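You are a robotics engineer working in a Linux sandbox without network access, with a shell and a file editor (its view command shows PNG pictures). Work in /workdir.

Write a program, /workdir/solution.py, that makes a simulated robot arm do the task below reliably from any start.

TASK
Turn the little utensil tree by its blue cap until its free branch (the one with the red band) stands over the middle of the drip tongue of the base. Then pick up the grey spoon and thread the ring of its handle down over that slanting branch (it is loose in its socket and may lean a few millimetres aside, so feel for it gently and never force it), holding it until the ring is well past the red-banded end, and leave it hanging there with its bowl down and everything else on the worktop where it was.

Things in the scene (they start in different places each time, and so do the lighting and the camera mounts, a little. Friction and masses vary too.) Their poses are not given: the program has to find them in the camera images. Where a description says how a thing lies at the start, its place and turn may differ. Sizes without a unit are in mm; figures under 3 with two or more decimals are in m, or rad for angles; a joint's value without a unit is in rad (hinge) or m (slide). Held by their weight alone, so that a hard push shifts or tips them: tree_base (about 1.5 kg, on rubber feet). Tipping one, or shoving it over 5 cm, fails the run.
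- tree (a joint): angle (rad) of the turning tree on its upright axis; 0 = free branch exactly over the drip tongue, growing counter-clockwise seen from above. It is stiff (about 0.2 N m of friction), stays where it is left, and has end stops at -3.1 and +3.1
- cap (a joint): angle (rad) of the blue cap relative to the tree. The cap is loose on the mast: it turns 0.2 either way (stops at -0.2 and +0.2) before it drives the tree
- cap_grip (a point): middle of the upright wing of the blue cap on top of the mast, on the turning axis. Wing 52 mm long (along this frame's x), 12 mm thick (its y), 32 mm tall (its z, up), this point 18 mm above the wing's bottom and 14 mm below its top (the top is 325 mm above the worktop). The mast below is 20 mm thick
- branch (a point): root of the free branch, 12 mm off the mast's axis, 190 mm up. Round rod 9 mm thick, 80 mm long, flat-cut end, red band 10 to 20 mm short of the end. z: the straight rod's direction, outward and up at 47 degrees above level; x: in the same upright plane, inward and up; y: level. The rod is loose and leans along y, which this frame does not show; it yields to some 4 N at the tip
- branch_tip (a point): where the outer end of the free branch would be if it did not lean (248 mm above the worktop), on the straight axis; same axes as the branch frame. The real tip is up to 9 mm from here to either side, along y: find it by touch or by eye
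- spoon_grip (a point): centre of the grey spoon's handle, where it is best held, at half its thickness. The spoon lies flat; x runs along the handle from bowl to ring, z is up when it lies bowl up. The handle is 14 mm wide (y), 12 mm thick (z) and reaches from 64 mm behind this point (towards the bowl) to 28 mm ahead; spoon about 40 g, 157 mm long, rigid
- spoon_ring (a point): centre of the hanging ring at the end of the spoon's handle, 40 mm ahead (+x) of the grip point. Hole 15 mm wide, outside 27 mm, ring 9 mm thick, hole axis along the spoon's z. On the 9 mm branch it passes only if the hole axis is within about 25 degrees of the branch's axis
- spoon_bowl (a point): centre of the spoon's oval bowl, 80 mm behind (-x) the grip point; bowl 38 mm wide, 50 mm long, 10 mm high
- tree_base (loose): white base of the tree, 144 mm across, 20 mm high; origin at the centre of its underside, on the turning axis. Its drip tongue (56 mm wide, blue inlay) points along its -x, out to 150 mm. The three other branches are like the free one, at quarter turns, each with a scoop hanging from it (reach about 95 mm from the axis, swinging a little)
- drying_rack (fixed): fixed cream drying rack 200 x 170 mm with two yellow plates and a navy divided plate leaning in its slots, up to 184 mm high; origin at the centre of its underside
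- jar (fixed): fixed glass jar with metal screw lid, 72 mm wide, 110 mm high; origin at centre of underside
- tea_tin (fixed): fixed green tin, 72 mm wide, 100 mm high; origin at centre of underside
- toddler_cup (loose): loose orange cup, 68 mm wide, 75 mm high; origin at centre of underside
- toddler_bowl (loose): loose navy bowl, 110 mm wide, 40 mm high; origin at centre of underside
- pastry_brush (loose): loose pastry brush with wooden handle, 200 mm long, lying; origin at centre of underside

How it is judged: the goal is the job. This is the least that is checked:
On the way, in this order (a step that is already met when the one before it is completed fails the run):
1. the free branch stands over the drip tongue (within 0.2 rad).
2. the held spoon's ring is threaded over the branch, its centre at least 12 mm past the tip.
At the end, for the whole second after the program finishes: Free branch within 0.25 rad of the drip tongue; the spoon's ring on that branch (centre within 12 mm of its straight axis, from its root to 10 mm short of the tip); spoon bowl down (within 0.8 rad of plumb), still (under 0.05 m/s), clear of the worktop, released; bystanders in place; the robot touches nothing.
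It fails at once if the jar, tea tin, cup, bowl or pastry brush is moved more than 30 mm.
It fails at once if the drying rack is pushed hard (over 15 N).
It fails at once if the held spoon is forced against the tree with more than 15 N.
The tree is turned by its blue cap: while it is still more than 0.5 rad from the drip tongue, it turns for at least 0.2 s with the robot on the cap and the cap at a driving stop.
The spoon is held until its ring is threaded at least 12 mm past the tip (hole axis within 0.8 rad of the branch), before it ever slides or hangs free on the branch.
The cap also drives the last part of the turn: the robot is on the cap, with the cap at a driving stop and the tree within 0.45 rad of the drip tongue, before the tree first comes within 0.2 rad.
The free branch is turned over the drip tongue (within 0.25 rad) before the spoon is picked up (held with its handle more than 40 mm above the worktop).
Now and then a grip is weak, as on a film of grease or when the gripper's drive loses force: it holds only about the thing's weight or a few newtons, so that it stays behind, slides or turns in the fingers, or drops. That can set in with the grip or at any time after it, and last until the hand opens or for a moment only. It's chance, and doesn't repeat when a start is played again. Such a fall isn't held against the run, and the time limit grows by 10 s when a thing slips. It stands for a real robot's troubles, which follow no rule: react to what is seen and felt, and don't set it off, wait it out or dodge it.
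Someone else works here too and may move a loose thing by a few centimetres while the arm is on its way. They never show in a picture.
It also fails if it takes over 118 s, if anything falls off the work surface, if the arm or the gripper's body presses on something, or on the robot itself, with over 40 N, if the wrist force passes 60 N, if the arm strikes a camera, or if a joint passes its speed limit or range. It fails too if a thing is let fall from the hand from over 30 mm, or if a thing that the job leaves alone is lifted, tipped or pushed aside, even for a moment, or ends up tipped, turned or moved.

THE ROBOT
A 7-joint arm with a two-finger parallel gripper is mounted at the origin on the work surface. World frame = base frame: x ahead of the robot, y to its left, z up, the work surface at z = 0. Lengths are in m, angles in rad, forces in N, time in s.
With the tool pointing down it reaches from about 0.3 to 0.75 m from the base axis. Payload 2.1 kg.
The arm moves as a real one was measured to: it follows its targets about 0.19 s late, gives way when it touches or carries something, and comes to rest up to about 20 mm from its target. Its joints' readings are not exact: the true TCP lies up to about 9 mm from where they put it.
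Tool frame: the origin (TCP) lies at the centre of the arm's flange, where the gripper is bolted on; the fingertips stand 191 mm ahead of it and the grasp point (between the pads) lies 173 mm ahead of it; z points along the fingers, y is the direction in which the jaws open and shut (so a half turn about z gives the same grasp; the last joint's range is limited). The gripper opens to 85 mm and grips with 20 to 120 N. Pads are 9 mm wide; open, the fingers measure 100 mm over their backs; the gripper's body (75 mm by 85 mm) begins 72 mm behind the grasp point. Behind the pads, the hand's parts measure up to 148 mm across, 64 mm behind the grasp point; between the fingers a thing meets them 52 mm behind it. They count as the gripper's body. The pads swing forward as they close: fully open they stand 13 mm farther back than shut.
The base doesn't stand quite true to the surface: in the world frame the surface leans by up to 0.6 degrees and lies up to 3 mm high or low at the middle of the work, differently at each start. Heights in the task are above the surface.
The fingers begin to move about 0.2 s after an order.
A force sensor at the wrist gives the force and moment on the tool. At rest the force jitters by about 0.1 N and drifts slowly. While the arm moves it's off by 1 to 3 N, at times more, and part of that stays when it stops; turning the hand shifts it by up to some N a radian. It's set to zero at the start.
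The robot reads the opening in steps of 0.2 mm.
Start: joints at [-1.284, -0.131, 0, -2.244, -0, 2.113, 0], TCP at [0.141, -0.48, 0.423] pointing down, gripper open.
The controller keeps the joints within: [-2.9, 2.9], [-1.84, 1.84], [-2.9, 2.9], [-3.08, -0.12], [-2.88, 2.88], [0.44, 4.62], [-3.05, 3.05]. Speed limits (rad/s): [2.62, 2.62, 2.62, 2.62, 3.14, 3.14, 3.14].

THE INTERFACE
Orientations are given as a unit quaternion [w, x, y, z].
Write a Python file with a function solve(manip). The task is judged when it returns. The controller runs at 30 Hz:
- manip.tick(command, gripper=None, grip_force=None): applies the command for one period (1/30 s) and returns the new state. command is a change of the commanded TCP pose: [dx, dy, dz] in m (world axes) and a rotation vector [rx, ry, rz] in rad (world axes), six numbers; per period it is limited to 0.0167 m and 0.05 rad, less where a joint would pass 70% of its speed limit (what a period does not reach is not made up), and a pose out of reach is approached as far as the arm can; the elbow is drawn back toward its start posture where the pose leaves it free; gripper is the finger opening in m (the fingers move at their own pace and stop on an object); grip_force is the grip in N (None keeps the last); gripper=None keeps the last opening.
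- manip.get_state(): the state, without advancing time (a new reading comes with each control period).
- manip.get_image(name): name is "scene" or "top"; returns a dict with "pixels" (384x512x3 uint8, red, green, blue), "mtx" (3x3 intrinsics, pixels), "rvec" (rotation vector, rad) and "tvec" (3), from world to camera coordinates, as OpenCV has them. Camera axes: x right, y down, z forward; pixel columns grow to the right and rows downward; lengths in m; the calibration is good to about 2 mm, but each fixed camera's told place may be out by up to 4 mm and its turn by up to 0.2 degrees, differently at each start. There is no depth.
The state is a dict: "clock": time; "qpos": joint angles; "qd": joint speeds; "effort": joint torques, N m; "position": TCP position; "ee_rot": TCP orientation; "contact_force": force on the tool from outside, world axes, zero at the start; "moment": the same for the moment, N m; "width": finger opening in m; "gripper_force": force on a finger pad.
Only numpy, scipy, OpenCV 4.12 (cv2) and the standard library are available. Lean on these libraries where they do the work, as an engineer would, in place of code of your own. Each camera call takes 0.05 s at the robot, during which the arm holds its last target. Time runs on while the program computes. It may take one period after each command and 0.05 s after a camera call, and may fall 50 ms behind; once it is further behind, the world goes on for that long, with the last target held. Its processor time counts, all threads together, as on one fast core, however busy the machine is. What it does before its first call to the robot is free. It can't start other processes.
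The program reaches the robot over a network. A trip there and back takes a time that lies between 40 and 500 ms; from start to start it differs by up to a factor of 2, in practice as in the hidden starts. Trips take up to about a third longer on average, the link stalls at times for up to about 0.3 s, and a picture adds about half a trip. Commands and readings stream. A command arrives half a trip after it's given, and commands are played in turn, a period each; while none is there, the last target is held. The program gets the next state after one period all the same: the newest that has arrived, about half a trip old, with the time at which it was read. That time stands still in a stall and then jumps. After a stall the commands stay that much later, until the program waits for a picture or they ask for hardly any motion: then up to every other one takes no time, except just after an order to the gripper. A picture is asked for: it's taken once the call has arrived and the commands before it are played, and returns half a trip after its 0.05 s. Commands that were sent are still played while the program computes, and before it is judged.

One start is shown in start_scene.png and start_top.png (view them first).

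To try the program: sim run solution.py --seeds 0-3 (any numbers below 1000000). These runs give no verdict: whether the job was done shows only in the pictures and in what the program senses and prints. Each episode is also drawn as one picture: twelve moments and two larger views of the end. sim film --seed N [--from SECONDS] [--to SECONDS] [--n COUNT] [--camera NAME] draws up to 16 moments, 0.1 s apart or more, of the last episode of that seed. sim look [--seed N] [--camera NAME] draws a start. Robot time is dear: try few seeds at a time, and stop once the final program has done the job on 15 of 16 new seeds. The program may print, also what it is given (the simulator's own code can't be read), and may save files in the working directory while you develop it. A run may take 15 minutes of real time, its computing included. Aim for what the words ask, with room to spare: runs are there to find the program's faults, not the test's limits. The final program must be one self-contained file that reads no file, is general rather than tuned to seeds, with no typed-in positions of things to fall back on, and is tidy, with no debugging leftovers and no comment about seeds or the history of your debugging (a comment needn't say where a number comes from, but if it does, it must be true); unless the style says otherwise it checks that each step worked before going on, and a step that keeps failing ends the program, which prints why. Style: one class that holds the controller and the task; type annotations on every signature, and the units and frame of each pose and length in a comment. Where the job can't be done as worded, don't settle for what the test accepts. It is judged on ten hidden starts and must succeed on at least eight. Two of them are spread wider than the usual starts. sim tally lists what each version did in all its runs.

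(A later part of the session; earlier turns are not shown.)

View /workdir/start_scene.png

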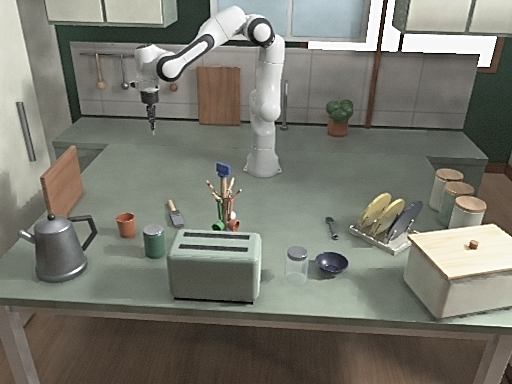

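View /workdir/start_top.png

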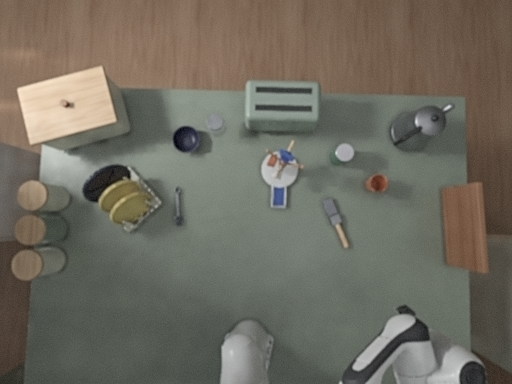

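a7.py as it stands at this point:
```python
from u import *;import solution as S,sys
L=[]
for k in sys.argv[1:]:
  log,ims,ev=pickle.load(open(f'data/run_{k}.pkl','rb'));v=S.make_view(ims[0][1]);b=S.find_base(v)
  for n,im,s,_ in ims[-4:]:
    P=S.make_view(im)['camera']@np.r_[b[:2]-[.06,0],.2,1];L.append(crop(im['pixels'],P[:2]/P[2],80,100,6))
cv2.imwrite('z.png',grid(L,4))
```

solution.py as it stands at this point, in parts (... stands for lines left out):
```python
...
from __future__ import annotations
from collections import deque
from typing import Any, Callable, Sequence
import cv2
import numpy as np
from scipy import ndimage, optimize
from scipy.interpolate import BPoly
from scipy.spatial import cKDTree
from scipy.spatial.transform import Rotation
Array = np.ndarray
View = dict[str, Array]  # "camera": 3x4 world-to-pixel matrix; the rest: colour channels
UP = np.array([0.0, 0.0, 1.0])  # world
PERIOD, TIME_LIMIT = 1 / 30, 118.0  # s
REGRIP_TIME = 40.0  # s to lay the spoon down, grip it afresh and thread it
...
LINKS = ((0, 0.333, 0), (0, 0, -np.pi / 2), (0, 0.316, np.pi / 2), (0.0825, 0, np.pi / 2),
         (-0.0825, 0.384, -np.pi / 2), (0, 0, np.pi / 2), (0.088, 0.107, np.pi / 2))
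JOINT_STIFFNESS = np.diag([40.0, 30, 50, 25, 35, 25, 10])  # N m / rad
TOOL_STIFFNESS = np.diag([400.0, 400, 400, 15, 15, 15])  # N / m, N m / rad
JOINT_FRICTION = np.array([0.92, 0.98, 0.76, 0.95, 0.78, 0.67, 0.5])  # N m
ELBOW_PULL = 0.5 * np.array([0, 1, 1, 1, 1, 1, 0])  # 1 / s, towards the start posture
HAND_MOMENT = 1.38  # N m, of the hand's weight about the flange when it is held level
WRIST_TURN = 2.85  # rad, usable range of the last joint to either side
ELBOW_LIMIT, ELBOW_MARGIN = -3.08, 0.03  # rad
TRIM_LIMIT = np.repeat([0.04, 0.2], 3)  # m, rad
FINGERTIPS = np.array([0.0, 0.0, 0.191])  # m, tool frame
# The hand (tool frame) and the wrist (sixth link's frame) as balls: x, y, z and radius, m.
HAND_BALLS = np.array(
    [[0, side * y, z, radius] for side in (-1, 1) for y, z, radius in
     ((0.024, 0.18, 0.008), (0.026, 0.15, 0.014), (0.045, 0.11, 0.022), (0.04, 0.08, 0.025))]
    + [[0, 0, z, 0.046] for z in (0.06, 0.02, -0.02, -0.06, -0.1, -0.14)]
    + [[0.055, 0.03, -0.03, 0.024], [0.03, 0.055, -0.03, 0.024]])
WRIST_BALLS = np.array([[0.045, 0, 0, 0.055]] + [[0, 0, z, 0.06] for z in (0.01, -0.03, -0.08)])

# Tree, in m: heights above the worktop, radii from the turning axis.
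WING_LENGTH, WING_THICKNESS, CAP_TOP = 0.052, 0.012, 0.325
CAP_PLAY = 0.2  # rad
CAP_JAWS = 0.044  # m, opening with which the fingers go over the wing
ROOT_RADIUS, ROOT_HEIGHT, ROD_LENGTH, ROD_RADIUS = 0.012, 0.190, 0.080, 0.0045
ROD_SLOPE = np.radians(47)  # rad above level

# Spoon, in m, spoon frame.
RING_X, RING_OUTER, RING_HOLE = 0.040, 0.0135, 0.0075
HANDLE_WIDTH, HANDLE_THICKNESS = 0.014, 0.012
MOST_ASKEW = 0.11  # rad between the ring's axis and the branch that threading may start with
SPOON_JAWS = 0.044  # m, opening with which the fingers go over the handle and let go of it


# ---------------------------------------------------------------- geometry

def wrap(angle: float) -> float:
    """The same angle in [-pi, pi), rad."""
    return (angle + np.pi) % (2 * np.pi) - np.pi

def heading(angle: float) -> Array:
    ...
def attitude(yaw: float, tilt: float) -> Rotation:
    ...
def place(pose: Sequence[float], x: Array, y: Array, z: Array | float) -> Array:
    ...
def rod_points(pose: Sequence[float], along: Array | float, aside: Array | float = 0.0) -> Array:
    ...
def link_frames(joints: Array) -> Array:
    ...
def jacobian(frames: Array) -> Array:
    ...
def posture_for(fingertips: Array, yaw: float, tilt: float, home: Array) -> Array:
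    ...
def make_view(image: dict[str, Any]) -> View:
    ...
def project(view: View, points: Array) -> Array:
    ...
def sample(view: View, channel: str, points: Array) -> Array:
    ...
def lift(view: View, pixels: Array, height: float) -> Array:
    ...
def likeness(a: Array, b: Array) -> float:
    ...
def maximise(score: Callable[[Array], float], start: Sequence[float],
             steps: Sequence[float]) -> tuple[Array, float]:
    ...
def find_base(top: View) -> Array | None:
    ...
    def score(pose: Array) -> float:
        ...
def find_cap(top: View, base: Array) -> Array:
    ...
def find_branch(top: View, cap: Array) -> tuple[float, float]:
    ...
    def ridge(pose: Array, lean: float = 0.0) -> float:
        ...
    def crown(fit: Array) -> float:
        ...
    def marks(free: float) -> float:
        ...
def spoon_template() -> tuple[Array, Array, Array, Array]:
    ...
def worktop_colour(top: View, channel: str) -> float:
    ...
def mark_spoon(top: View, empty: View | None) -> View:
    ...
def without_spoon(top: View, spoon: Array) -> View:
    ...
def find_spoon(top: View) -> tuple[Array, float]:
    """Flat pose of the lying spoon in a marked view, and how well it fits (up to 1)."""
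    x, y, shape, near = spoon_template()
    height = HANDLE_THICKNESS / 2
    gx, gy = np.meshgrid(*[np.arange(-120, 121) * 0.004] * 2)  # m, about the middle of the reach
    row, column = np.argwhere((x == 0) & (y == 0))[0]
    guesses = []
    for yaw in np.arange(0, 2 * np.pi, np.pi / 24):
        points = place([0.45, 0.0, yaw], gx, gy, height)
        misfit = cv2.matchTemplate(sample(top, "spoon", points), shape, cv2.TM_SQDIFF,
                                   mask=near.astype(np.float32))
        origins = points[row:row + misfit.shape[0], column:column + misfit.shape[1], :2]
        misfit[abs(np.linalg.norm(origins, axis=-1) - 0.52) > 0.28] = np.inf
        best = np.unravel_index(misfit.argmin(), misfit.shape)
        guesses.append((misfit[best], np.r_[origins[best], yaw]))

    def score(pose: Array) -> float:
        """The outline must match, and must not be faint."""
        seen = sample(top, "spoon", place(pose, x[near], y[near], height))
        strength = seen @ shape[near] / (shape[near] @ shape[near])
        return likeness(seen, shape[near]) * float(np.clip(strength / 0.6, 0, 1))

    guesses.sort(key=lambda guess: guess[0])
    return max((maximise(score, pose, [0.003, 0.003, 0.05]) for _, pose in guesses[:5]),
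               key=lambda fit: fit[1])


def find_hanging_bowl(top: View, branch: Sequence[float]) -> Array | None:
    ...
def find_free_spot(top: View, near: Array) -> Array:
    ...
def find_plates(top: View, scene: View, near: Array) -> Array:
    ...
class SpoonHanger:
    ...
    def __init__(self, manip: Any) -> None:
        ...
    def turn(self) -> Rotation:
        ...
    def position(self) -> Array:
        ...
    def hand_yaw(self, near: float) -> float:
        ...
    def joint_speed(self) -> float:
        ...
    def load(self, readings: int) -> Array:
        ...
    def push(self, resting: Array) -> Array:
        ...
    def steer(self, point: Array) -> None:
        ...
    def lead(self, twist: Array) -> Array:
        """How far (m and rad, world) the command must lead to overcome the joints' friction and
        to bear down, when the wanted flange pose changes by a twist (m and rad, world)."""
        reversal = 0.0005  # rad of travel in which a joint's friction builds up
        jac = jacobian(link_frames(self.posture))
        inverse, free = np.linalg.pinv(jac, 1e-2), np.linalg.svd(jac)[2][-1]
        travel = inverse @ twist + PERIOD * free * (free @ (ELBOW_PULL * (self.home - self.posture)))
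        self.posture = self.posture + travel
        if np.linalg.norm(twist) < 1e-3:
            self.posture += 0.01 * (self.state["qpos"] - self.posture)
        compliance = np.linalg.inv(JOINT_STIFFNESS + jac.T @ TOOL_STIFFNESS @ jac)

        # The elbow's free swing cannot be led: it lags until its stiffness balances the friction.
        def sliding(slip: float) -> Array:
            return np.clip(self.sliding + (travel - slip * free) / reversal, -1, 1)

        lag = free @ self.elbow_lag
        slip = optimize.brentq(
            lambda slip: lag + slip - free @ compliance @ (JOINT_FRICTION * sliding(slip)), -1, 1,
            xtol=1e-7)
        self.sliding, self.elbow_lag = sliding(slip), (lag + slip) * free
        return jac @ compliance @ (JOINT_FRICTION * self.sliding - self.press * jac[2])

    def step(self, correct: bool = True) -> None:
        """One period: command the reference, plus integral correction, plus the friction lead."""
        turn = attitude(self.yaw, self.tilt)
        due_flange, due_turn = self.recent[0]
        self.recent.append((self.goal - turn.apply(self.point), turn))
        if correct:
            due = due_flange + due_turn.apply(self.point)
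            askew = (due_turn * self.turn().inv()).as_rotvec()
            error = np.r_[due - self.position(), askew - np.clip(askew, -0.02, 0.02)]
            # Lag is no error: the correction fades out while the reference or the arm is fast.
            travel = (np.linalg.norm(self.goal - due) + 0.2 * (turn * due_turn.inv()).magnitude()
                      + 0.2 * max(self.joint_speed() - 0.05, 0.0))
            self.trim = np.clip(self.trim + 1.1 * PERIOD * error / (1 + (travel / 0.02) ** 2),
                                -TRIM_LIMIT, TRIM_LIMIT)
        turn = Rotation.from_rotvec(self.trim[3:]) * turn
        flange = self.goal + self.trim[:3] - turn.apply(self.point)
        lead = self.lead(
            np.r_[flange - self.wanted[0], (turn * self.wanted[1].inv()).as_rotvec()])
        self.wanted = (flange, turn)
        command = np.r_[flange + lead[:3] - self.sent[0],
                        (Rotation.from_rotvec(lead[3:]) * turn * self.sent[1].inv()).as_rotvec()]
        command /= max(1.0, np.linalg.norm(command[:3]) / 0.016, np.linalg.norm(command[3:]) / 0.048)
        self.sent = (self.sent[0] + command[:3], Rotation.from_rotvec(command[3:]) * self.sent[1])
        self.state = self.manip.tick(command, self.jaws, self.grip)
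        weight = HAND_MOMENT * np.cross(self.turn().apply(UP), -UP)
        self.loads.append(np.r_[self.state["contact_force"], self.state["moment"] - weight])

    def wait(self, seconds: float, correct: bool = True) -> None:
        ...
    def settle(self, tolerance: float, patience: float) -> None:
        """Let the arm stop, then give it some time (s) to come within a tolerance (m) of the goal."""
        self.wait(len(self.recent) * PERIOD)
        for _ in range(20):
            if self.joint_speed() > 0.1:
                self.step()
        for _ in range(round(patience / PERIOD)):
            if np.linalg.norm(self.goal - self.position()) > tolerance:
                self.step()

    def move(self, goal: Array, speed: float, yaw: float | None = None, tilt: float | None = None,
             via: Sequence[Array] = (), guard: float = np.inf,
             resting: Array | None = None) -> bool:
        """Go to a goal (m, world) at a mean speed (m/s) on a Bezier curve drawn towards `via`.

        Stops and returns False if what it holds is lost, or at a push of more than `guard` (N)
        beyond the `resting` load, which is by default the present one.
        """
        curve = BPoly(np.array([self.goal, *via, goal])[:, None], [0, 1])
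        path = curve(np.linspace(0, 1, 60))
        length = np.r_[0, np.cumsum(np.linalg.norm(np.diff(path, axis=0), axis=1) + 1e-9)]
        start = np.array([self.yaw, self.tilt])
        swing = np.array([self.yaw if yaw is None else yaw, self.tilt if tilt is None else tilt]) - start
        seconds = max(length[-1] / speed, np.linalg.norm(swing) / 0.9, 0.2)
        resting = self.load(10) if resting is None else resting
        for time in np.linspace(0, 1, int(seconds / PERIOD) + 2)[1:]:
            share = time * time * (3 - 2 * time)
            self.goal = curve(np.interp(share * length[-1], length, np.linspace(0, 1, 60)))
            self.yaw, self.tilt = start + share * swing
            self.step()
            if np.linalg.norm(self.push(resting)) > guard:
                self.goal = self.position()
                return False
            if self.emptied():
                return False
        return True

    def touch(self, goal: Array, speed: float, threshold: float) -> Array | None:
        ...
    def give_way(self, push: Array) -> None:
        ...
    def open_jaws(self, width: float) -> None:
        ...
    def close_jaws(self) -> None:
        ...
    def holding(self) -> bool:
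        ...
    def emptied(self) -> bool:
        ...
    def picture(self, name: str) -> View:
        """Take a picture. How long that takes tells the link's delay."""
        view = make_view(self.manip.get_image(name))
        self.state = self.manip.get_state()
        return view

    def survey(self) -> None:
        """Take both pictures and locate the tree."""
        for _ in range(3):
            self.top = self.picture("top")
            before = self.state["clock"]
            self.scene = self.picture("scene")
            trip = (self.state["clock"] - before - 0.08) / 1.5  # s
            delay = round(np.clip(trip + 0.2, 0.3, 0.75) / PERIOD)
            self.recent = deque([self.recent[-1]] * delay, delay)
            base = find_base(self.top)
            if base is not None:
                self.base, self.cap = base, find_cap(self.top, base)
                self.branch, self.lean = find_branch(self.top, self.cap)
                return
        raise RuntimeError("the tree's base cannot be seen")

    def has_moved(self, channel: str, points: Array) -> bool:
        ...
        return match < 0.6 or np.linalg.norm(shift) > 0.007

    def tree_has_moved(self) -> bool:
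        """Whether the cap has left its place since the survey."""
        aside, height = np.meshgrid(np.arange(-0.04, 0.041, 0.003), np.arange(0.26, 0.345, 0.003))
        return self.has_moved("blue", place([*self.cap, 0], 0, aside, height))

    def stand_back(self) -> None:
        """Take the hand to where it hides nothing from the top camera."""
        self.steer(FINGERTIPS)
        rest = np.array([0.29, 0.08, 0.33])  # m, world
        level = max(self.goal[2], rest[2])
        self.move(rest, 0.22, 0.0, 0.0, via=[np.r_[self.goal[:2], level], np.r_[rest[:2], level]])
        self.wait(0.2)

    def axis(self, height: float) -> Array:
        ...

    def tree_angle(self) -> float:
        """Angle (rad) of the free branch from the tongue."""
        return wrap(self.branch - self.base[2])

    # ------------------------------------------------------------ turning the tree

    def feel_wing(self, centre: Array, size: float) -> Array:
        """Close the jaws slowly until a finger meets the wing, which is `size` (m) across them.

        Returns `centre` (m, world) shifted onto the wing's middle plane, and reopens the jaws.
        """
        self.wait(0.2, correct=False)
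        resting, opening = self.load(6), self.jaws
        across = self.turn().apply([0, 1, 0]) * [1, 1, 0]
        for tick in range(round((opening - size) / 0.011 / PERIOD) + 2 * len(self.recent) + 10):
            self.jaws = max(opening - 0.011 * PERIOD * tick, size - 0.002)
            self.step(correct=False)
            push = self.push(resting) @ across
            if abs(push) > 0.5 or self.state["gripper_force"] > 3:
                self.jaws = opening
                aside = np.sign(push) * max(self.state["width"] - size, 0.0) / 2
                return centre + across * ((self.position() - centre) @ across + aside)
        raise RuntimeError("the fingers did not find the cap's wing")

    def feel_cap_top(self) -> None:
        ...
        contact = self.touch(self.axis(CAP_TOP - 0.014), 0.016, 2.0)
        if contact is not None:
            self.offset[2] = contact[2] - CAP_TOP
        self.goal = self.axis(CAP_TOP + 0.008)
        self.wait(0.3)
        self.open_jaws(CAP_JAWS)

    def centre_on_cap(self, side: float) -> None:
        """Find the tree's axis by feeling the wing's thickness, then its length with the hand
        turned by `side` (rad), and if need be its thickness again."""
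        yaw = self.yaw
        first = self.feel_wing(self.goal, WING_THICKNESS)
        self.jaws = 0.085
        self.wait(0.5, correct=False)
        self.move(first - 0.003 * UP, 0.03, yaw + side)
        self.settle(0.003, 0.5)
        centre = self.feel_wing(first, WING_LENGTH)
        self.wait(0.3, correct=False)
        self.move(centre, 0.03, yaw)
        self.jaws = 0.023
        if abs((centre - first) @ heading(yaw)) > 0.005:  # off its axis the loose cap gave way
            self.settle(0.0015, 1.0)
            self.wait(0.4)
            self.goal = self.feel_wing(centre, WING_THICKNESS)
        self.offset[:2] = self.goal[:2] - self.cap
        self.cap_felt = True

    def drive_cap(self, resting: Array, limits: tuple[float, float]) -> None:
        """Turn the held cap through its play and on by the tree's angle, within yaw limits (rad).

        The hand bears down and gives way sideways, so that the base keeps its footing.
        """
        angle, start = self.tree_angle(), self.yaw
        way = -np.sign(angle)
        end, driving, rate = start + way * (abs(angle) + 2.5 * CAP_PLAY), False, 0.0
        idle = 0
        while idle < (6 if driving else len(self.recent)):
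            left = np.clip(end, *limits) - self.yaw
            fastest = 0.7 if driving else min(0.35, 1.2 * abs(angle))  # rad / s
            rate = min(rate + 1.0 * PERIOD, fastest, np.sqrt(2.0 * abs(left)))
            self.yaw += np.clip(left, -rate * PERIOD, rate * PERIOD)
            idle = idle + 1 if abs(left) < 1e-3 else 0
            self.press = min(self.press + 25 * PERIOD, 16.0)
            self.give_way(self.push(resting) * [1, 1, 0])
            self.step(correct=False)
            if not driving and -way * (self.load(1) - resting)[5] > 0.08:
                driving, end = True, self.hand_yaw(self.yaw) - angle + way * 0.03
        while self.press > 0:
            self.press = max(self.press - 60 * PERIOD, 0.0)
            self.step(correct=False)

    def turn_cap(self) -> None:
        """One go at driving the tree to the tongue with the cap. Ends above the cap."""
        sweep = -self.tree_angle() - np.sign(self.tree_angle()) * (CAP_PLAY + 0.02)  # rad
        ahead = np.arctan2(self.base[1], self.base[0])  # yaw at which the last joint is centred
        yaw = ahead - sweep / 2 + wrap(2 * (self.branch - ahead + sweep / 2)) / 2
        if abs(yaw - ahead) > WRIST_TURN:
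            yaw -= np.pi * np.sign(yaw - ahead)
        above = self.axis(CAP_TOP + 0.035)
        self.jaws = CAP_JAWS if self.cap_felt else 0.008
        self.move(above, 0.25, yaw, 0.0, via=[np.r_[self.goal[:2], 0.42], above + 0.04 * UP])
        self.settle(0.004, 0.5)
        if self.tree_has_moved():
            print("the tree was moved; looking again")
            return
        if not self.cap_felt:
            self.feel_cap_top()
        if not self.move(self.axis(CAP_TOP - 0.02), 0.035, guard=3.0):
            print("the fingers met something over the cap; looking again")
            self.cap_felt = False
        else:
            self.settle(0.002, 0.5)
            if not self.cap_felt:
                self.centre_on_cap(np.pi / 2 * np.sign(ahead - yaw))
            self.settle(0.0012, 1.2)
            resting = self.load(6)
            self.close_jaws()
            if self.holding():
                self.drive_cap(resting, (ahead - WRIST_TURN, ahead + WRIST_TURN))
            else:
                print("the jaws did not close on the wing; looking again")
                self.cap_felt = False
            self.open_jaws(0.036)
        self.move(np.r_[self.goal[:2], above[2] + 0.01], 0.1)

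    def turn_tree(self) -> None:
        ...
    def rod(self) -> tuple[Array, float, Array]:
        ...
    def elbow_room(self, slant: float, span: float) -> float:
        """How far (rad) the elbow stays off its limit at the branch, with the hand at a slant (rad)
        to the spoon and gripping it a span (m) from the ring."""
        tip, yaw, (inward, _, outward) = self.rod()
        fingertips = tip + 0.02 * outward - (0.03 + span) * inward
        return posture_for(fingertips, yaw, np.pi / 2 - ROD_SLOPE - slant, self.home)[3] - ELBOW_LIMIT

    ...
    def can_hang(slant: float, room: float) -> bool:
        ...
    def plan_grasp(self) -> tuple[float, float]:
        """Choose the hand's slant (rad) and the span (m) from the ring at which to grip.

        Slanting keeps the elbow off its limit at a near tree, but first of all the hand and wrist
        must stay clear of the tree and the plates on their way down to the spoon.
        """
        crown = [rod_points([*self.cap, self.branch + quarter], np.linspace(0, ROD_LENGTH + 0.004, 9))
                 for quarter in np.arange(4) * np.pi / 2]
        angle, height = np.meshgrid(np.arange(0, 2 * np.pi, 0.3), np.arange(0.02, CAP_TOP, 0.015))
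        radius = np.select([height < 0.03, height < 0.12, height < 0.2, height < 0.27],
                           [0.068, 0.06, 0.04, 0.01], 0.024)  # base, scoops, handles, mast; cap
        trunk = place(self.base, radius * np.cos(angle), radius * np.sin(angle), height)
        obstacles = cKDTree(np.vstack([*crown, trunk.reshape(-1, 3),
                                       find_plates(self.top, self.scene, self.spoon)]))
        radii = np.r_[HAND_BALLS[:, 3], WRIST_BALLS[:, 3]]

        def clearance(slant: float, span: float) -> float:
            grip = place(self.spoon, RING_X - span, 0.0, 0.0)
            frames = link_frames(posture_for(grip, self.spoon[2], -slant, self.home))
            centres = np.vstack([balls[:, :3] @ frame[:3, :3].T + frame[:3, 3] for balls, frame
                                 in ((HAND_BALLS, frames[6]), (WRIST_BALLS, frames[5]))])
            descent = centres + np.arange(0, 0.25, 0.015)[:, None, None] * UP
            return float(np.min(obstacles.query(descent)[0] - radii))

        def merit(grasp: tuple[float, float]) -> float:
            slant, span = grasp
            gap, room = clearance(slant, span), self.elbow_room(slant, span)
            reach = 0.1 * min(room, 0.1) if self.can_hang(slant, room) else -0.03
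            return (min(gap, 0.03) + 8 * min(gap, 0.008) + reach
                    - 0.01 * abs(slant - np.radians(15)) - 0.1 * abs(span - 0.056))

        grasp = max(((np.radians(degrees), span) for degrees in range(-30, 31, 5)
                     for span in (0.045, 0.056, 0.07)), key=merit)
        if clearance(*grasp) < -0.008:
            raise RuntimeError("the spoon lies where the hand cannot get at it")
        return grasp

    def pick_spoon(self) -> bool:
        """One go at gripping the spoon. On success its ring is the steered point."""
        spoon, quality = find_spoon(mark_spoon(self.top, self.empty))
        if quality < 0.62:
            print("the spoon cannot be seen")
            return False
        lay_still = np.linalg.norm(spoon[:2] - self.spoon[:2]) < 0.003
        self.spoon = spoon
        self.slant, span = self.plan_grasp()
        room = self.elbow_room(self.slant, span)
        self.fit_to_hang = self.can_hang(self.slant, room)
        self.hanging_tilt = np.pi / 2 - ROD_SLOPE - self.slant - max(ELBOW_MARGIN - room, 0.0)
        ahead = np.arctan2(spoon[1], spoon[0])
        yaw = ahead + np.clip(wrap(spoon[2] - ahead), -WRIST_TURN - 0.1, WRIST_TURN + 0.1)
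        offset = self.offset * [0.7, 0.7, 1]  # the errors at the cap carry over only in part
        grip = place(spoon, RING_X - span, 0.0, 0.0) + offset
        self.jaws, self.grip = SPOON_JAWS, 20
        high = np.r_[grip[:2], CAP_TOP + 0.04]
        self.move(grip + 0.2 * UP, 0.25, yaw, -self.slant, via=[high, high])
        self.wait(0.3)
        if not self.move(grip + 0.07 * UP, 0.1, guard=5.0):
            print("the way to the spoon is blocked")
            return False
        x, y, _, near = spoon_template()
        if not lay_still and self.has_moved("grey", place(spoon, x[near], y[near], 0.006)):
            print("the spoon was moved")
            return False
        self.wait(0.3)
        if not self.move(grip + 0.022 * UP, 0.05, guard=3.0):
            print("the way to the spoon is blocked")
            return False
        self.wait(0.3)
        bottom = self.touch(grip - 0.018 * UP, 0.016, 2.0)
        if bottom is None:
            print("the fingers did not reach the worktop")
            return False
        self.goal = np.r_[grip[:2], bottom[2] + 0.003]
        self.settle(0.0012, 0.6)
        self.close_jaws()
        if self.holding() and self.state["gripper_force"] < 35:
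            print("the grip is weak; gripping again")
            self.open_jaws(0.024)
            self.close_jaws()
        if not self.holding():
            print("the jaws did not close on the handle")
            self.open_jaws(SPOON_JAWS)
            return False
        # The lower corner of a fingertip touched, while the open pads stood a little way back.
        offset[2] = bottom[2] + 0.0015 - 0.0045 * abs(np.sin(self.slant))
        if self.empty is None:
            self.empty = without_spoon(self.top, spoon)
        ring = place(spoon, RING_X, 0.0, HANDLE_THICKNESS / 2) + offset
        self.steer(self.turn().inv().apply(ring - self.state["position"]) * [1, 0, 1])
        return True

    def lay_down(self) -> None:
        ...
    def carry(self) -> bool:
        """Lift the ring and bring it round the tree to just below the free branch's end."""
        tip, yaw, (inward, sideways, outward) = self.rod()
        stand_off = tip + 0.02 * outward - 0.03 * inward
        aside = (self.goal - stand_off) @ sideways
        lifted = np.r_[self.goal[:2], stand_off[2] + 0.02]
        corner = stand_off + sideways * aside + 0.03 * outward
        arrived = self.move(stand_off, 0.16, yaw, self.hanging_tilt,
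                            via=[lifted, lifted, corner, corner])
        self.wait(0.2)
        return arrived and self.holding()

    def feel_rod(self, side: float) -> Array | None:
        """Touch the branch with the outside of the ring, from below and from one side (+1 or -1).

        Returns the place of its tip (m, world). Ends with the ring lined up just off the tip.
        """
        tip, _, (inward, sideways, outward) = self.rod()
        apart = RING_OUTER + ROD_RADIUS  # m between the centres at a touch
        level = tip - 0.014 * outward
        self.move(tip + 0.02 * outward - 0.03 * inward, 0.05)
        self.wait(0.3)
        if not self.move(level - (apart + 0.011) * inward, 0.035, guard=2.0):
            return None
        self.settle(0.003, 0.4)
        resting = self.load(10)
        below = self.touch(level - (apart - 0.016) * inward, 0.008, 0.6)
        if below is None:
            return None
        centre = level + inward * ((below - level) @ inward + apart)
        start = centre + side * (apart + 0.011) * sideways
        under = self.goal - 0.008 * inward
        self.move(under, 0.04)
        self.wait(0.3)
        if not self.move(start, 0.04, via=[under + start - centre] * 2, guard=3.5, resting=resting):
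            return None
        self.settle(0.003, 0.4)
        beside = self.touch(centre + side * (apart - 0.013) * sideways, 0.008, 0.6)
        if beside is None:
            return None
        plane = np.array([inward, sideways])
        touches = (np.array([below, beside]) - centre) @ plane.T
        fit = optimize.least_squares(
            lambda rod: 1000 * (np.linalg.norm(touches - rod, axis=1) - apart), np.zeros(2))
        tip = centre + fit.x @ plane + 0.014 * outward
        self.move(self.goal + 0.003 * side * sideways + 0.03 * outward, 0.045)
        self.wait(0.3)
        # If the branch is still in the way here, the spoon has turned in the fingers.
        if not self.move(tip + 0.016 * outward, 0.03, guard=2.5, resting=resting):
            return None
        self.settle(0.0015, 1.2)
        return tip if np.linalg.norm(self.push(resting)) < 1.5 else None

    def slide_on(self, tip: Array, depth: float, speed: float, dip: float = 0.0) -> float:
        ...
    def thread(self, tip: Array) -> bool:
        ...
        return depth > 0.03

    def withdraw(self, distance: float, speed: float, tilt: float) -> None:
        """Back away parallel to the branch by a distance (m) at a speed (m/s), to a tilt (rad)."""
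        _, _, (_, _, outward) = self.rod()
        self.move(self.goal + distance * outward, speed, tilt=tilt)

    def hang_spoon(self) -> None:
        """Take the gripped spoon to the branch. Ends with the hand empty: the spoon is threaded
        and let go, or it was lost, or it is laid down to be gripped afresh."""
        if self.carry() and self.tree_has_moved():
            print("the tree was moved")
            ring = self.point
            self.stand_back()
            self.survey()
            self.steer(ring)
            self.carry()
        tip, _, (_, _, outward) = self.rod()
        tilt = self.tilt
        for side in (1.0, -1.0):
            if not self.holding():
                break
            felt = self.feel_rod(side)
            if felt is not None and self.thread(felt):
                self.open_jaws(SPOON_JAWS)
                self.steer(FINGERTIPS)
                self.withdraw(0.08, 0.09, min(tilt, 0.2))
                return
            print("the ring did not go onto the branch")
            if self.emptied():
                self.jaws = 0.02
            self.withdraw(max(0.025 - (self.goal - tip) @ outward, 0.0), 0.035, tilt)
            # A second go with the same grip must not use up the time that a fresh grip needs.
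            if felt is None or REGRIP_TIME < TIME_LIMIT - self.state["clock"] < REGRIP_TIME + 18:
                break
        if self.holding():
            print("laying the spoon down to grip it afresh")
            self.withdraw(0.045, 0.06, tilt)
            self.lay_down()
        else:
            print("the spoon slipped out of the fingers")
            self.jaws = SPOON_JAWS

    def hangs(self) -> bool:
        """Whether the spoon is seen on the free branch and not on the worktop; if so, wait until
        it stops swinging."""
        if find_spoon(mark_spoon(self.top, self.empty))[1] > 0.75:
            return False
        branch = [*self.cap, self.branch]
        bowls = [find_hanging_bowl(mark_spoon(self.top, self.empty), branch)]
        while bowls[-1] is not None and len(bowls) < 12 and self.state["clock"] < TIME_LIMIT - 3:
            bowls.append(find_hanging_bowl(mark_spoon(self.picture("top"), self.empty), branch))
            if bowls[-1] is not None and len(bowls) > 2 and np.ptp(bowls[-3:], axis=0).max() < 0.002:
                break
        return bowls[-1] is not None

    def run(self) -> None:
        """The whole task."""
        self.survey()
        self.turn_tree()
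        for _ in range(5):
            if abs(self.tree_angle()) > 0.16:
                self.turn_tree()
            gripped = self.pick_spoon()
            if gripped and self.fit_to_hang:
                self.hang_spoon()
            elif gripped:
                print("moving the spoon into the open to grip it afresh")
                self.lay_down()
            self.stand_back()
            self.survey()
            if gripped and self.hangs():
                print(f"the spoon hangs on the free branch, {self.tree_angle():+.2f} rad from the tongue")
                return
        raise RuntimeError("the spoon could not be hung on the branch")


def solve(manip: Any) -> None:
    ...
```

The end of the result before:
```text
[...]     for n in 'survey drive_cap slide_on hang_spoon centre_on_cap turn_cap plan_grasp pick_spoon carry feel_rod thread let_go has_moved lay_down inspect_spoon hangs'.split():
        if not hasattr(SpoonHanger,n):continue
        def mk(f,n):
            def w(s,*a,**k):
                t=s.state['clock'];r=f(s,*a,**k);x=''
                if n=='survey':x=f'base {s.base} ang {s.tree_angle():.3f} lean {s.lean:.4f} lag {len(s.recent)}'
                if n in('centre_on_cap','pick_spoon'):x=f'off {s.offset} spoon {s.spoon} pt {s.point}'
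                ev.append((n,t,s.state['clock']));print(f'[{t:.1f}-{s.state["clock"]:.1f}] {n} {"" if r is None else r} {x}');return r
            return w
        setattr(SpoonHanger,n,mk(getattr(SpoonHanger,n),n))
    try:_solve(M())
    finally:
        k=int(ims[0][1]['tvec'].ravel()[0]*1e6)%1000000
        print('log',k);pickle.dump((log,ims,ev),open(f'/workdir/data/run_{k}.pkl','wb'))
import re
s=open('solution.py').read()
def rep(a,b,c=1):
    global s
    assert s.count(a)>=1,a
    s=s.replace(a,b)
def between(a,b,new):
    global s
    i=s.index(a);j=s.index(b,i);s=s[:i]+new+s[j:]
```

```bash
cd /workdir && cp solution.py sol_bak.py && sed -n 264,282p solution.py && cat > e9.py <<'EOF'
exec(open('ed1.py').read())
rep('''misfit[abs(np.linalg.norm(origins, axis=-1) - 0.52) > 0.28] = np.inf''','''misfit[abs(np.linalg.norm(origins, axis=-1) - 0.545) > 0.255] = np.inf  # out of reach''')
rep('''        """Take a picture. How long that takes tells the link's delay."""''','''        """Take a picture with the "top" or the "scene" camera."""''')
rep('''        """Take both pictures and locate the tree."""''','''        """Take both pictures and locate the tree. How long a picture takes tells the link's delay."""''')
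rep('''        """Take both pictures and locate the tree. How long a picture takes tells the link's delay."""''','''        """Take both pictures and locate the tree. A picture's time tells the link's delay."""''')
rep('''FINGERTIPS = np.array([0.0, 0.0, 0.191])  # m, tool frame
''','''FINGERTIPS = np.array([0.0, 0.0, 0.191])  # m, tool frame
# Fingertip places (m, world) for looking: near the work, and farther off to the right.
LOOKOUT, FAR_LOOKOUT = np.array([0.29, 0.08, 0.33]), np.array([0.18, -0.3, 0.33])
''')
rep('''SPOON_JAWS = 0.044  # m, opening with which the fingers go over the handle and let go of it
''','''SPOON_JAWS = 0.044  # m, opening with which the fingers go over the handle and let go of it
WAIT_BEYOND, WAIT_BELOW = 0.02, 0.03  # m along and across the branch: the ring's stand-off
''')
between('''    def stand_back(self)''','''    def axis(''','''    def stand_back(self, lookout: Array = LOOKOUT) -> None:
        """Take the fingertips to a place (m, world) out of the top camera's way."""
        self.steer(FINGERTIPS)
        level = max(self.goal[2], lookout[2])
        self.move(lookout, 0.22, 0.0, 0.0,
                  via=[np.r_[self.goal[:2], level], np.r_[lookout[:2], level]])
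        self.wait(0.2)

''')
rep('''    def feel_wing(self, centre: Array, size: float) -> Array:''','''    def feel_wing(self, centre: Array, size: float) -> Array | None:''')
rep('''        raise RuntimeError("the fingers did not find the cap's wing")
''','''        self.jaws = opening
        return None
''')
between('''    def centre_on_cap(''','''    def drive_cap(''','''    def centre_on_cap(self, side: float) -> bool:
        """Find the tree's axis by feeling the wing's thickness, then its length with the hand
        turned by `side` (rad), and if need be its thickness again."""
        yaw = self.yaw
        first = self.feel_wing(self.goal, WING_THICKNESS)
        if first is None:
            return False
        self.jaws = 0.085
        self.wait(0.5, correct=False)
        self.move(first - 0.003 * UP, 0.03, yaw + side)
        self.settle(0.003, 0.5)
        centre = self.feel_wing(first, WING_LENGTH)
        if centre is None:
            return False
        self.wait(0.3, correct=False)
        self.move(centre, 0.03, yaw)
        self.jaws = 0.023
        if abs((centre - first) @ heading(yaw)) > 0.005:  # off its axis the loose cap gave way
            self.settle(0.0015, 1.0)
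            self.wait(0.4)
            centre = self.feel_wing(centre, WING_THICKNESS)
            if centre is None:
                return False
            self.goal = centre
        self.offset[:2] = self.goal[:2] - self.cap
        return True

''')
between('''        if not self.move(self.axis(CAP_TOP - 0.02), 0.035, guard=3.0):''','''        self.move(np.r_[self.goal[:2], above[2] + 0.01], 0.1)''','''        self.cap_felt = self.grip_cap(np.pi / 2 * np.sign(ahead - yaw))
        if self.cap_felt:
            self.drive_cap((ahead - WRIST_TURN, ahead + WRIST_TURN))
            self.open_jaws(0.036)
''')
rep('''    def drive_cap(self, resting: Array, limits: tuple[float, float]) -> None:''','''    def grip_cap(self, side: float) -> Array | None:
        """Go down over the wing and grip it on the tree's axis; `side` (rad) is the quarter turn
        that the wrist has room for. Returns the resting load from just before the grip."""
        if not self.move(self.axis(CAP_TOP - 0.02), 0.035, guard=3.0):
            print("the fingers met something over the cap; looking again")
            return None
        self.settle(0.002, 0.5)
        if not self.cap_felt and not self.centre_on_cap(side):
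            print("the fingers did not find the wing; looking again")
            self.open_jaws(self.jaws)
            return None
        self.settle(0.0012, 1.2)
        resting = self.load(6)
        self.close_jaws()
        if not self.holding():
            print("the jaws did not close on the wing; looking again")
            self.open_jaws(CAP_JAWS)
            return None
        return resting

    def drive_cap(self, resting: Array, limits: tuple[float, float]) -> None:''')
rep('''        self.cap_felt = self.grip_cap(np.pi / 2 * np.sign(ahead - yaw))
        if self.cap_felt:
            self.drive_cap((ahead''','''        resting = self.grip_cap(np.pi / 2 * np.sign(ahead - yaw))
        self.cap_felt = resting is not None
        if self.cap_felt:
            self.drive_cap(resting, (ahead''')
rep('''fingertips = tip + 0.02 * outward - (0.03 + span) * inward
        return posture_for(fingertips, yaw, np.pi / 2 - ROD_SLOPE - slant, self.home)[3] - ELBOW_LIMIT''','''fingertips = tip + WAIT_BEYOND * outward - (WAIT_BELOW + span) * inward
        joints = posture_for(fingertips, yaw, np.pi / 2 - ROD_SLOPE - slant, self.home)
        return joints[3] - ELBOW_LIMIT''')
rep('tip + 0.02 * outward - 0.03 * inward','tip + WAIT_BEYOND * outward - WAIT_BELOW * inward')
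rep('start = centre + side * (apart + 0.011) * sideways','start = centre + side * (apart + 0.014) * sideways')
rep('high = np.r_[grip[:2], CAP_TOP + 0.04]','high = np.r_[grip[:2], CAP_TOP + 0.06]')
rep('''        spoon, quality = find_spoon(mark_spoon(self.top, self.empty))
        if quality < 0.62:
            print("the spoon cannot be seen")
            return False
''','''        spoon, quality = find_spoon(mark_spoon(self.top, self.empty))
        if quality < 0.62:
            print("the spoon cannot be seen; looking from farther off")
            self.stand_back(FAR_LOOKOUT)
            self.survey()
            spoon, quality = find_spoon(mark_spoon(self.top, self.empty))
            if quality < 0.62:
                raise RuntimeError("the spoon is seen neither on the worktop nor on the branch")
''')
rep('''    def hang_spoon(self) -> None:
        """Take the gripped spoon to the branch. Ends with the hand empty: the spoon is threaded
        and let go, or it was lost, or it is laid down to be gripped afresh."""''','''    def hang_spoon(self) -> bool:
        """Take the gripped spoon to the branch. Ends with the hand empty: the spoon is threaded
        and let go (True), or it was lost, or it is laid down to be gripped afresh."""''')
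rep('''min(tilt, 0.2))
                return
''','''min(tilt, 0.2))
                return True
''')
rep('''            self.jaws = SPOON_JAWS

    def hangs''','''            self.jaws = SPOON_JAWS
        return False

    def hangs''')
rep('''            if gripped and self.fit_to_hang:
                self.hang_spoon()
            elif gripped:
''','''            if gripped and self.fit_to_hang:
                if self.hang_spoon() and self.state["clock"] > TIME_LIMIT - 7:
                    print("the spoon was felt to be on the branch; there is no time left to look")
                    self.wait(min(TIME_LIMIT - 1.5 - self.state["clock"], 3.0))
                    return
            elif gripped:
''')
# line lengths
rep('''        travel = inverse @ twist + PERIOD * free * (free @ (ELBOW_PULL * (self.home - self.posture)))
''','''        pull = ELBOW_PULL * (self.home - self.posture)
        travel = inverse @ twist + PERIOD * free * (free @ pull)
''')
rep('''        command /= max(1.0, np.linalg.norm(command[:3]) / 0.016, np.linalg.norm(command[3:]) / 0.048)
''','''        command /= max(1.0, *np.linalg.norm(command.reshape(2, 3), axis=1) / [0.016, 0.048])
''')
rep('''"""Let the arm stop, then give it some time (s) to come within a tolerance (m) of the goal."""''','''"""Let the arm stop, then give it time (s) to come within a tolerance (m) of the goal."""''')
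rep('''        swing = np.array([self.yaw if yaw is None else yaw, self.tilt if tilt is None else tilt]) - start
''','''        swing = [self.yaw if yaw is None else yaw, self.tilt if tilt is None else tilt] - start
''')
rep('''        crown = [rod_points([*self.cap, self.branch + quarter], np.linspace(0, ROD_LENGTH + 0.004, 9))
''','''        along = np.linspace(0, ROD_LENGTH + 0.004, 9)  # m from a branch's root
        crown = [rod_points([*self.cap, self.branch + quarter], along)
''')
rep('''            if bowls[-1] is not None and len(bowls) > 2 and np.ptp(bowls[-3:], axis=0).max() < 0.002:
                break
''','''            latest = bowls[-3:]
            if latest[-1] is not None and len(latest) == 3 and np.ptp(latest, 0).max() < 0.002:
                break
''')
rep('''print(f"the spoon hangs on the free branch, {self.tree_angle():+.2f} rad from the tongue")''','''print(f"the spoon hangs on the branch, {self.tree_angle():+.2f} rad from the tongue")''')
open('solution.py','w').write(s)
EOF
python3 e9.py; awk 'length>100{print FILENAME": "FNR": "length}' solution.py; python3 -c "import solution"; python3 -m pyflakes solution.py
```

```text
def mark_spoon(top: View, empty: View | None) -> View:
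    """Add the channel "spoon": how far (0 to 1) each pixel has gone to the spoon's grey from its
    colour in a view without the spoon, or else from the worktop's."""
    along, span = 0.0, 0.0
    for channel, weight, grey in (("grey", 1.0, 0.075), ("red", 0.5, 0.03), ("light", 0.08, -0.2)):
        worktop = worktop_colour(top, channel)
        behind = worktop if empty is None else cv2.GaussianBlur(empty[channel], (0, 0), 0.5)
        along = along + weight ** 2 * (top[channel] - behind) * (worktop + grey - behind)
        span = span + weight ** 2 * (worktop + grey - behind) ** 2
    return dict(top, spoon=np.clip(along / np.maximum(span, 0.002), -0.3, 1.3).astype(np.float32))


def without_spoon(top: View, spoon: Array) -> View:
    """The view with the worktop's colour painted over the spoon at a flat pose."""
    x, y, _, near = spoon_template()
    outline = cv2.convexHull(project(top, place(spoon, x[near], y[near], 0.0)).round().astype(np.int32))
    return {channel: cv2.fillConvexPoly(top[channel].copy(), outline, worktop_colour(top, channel))
            for channel in ("grey", "red", "light")}

solution.py: 282: 104
solution.py: 1058: 101
```

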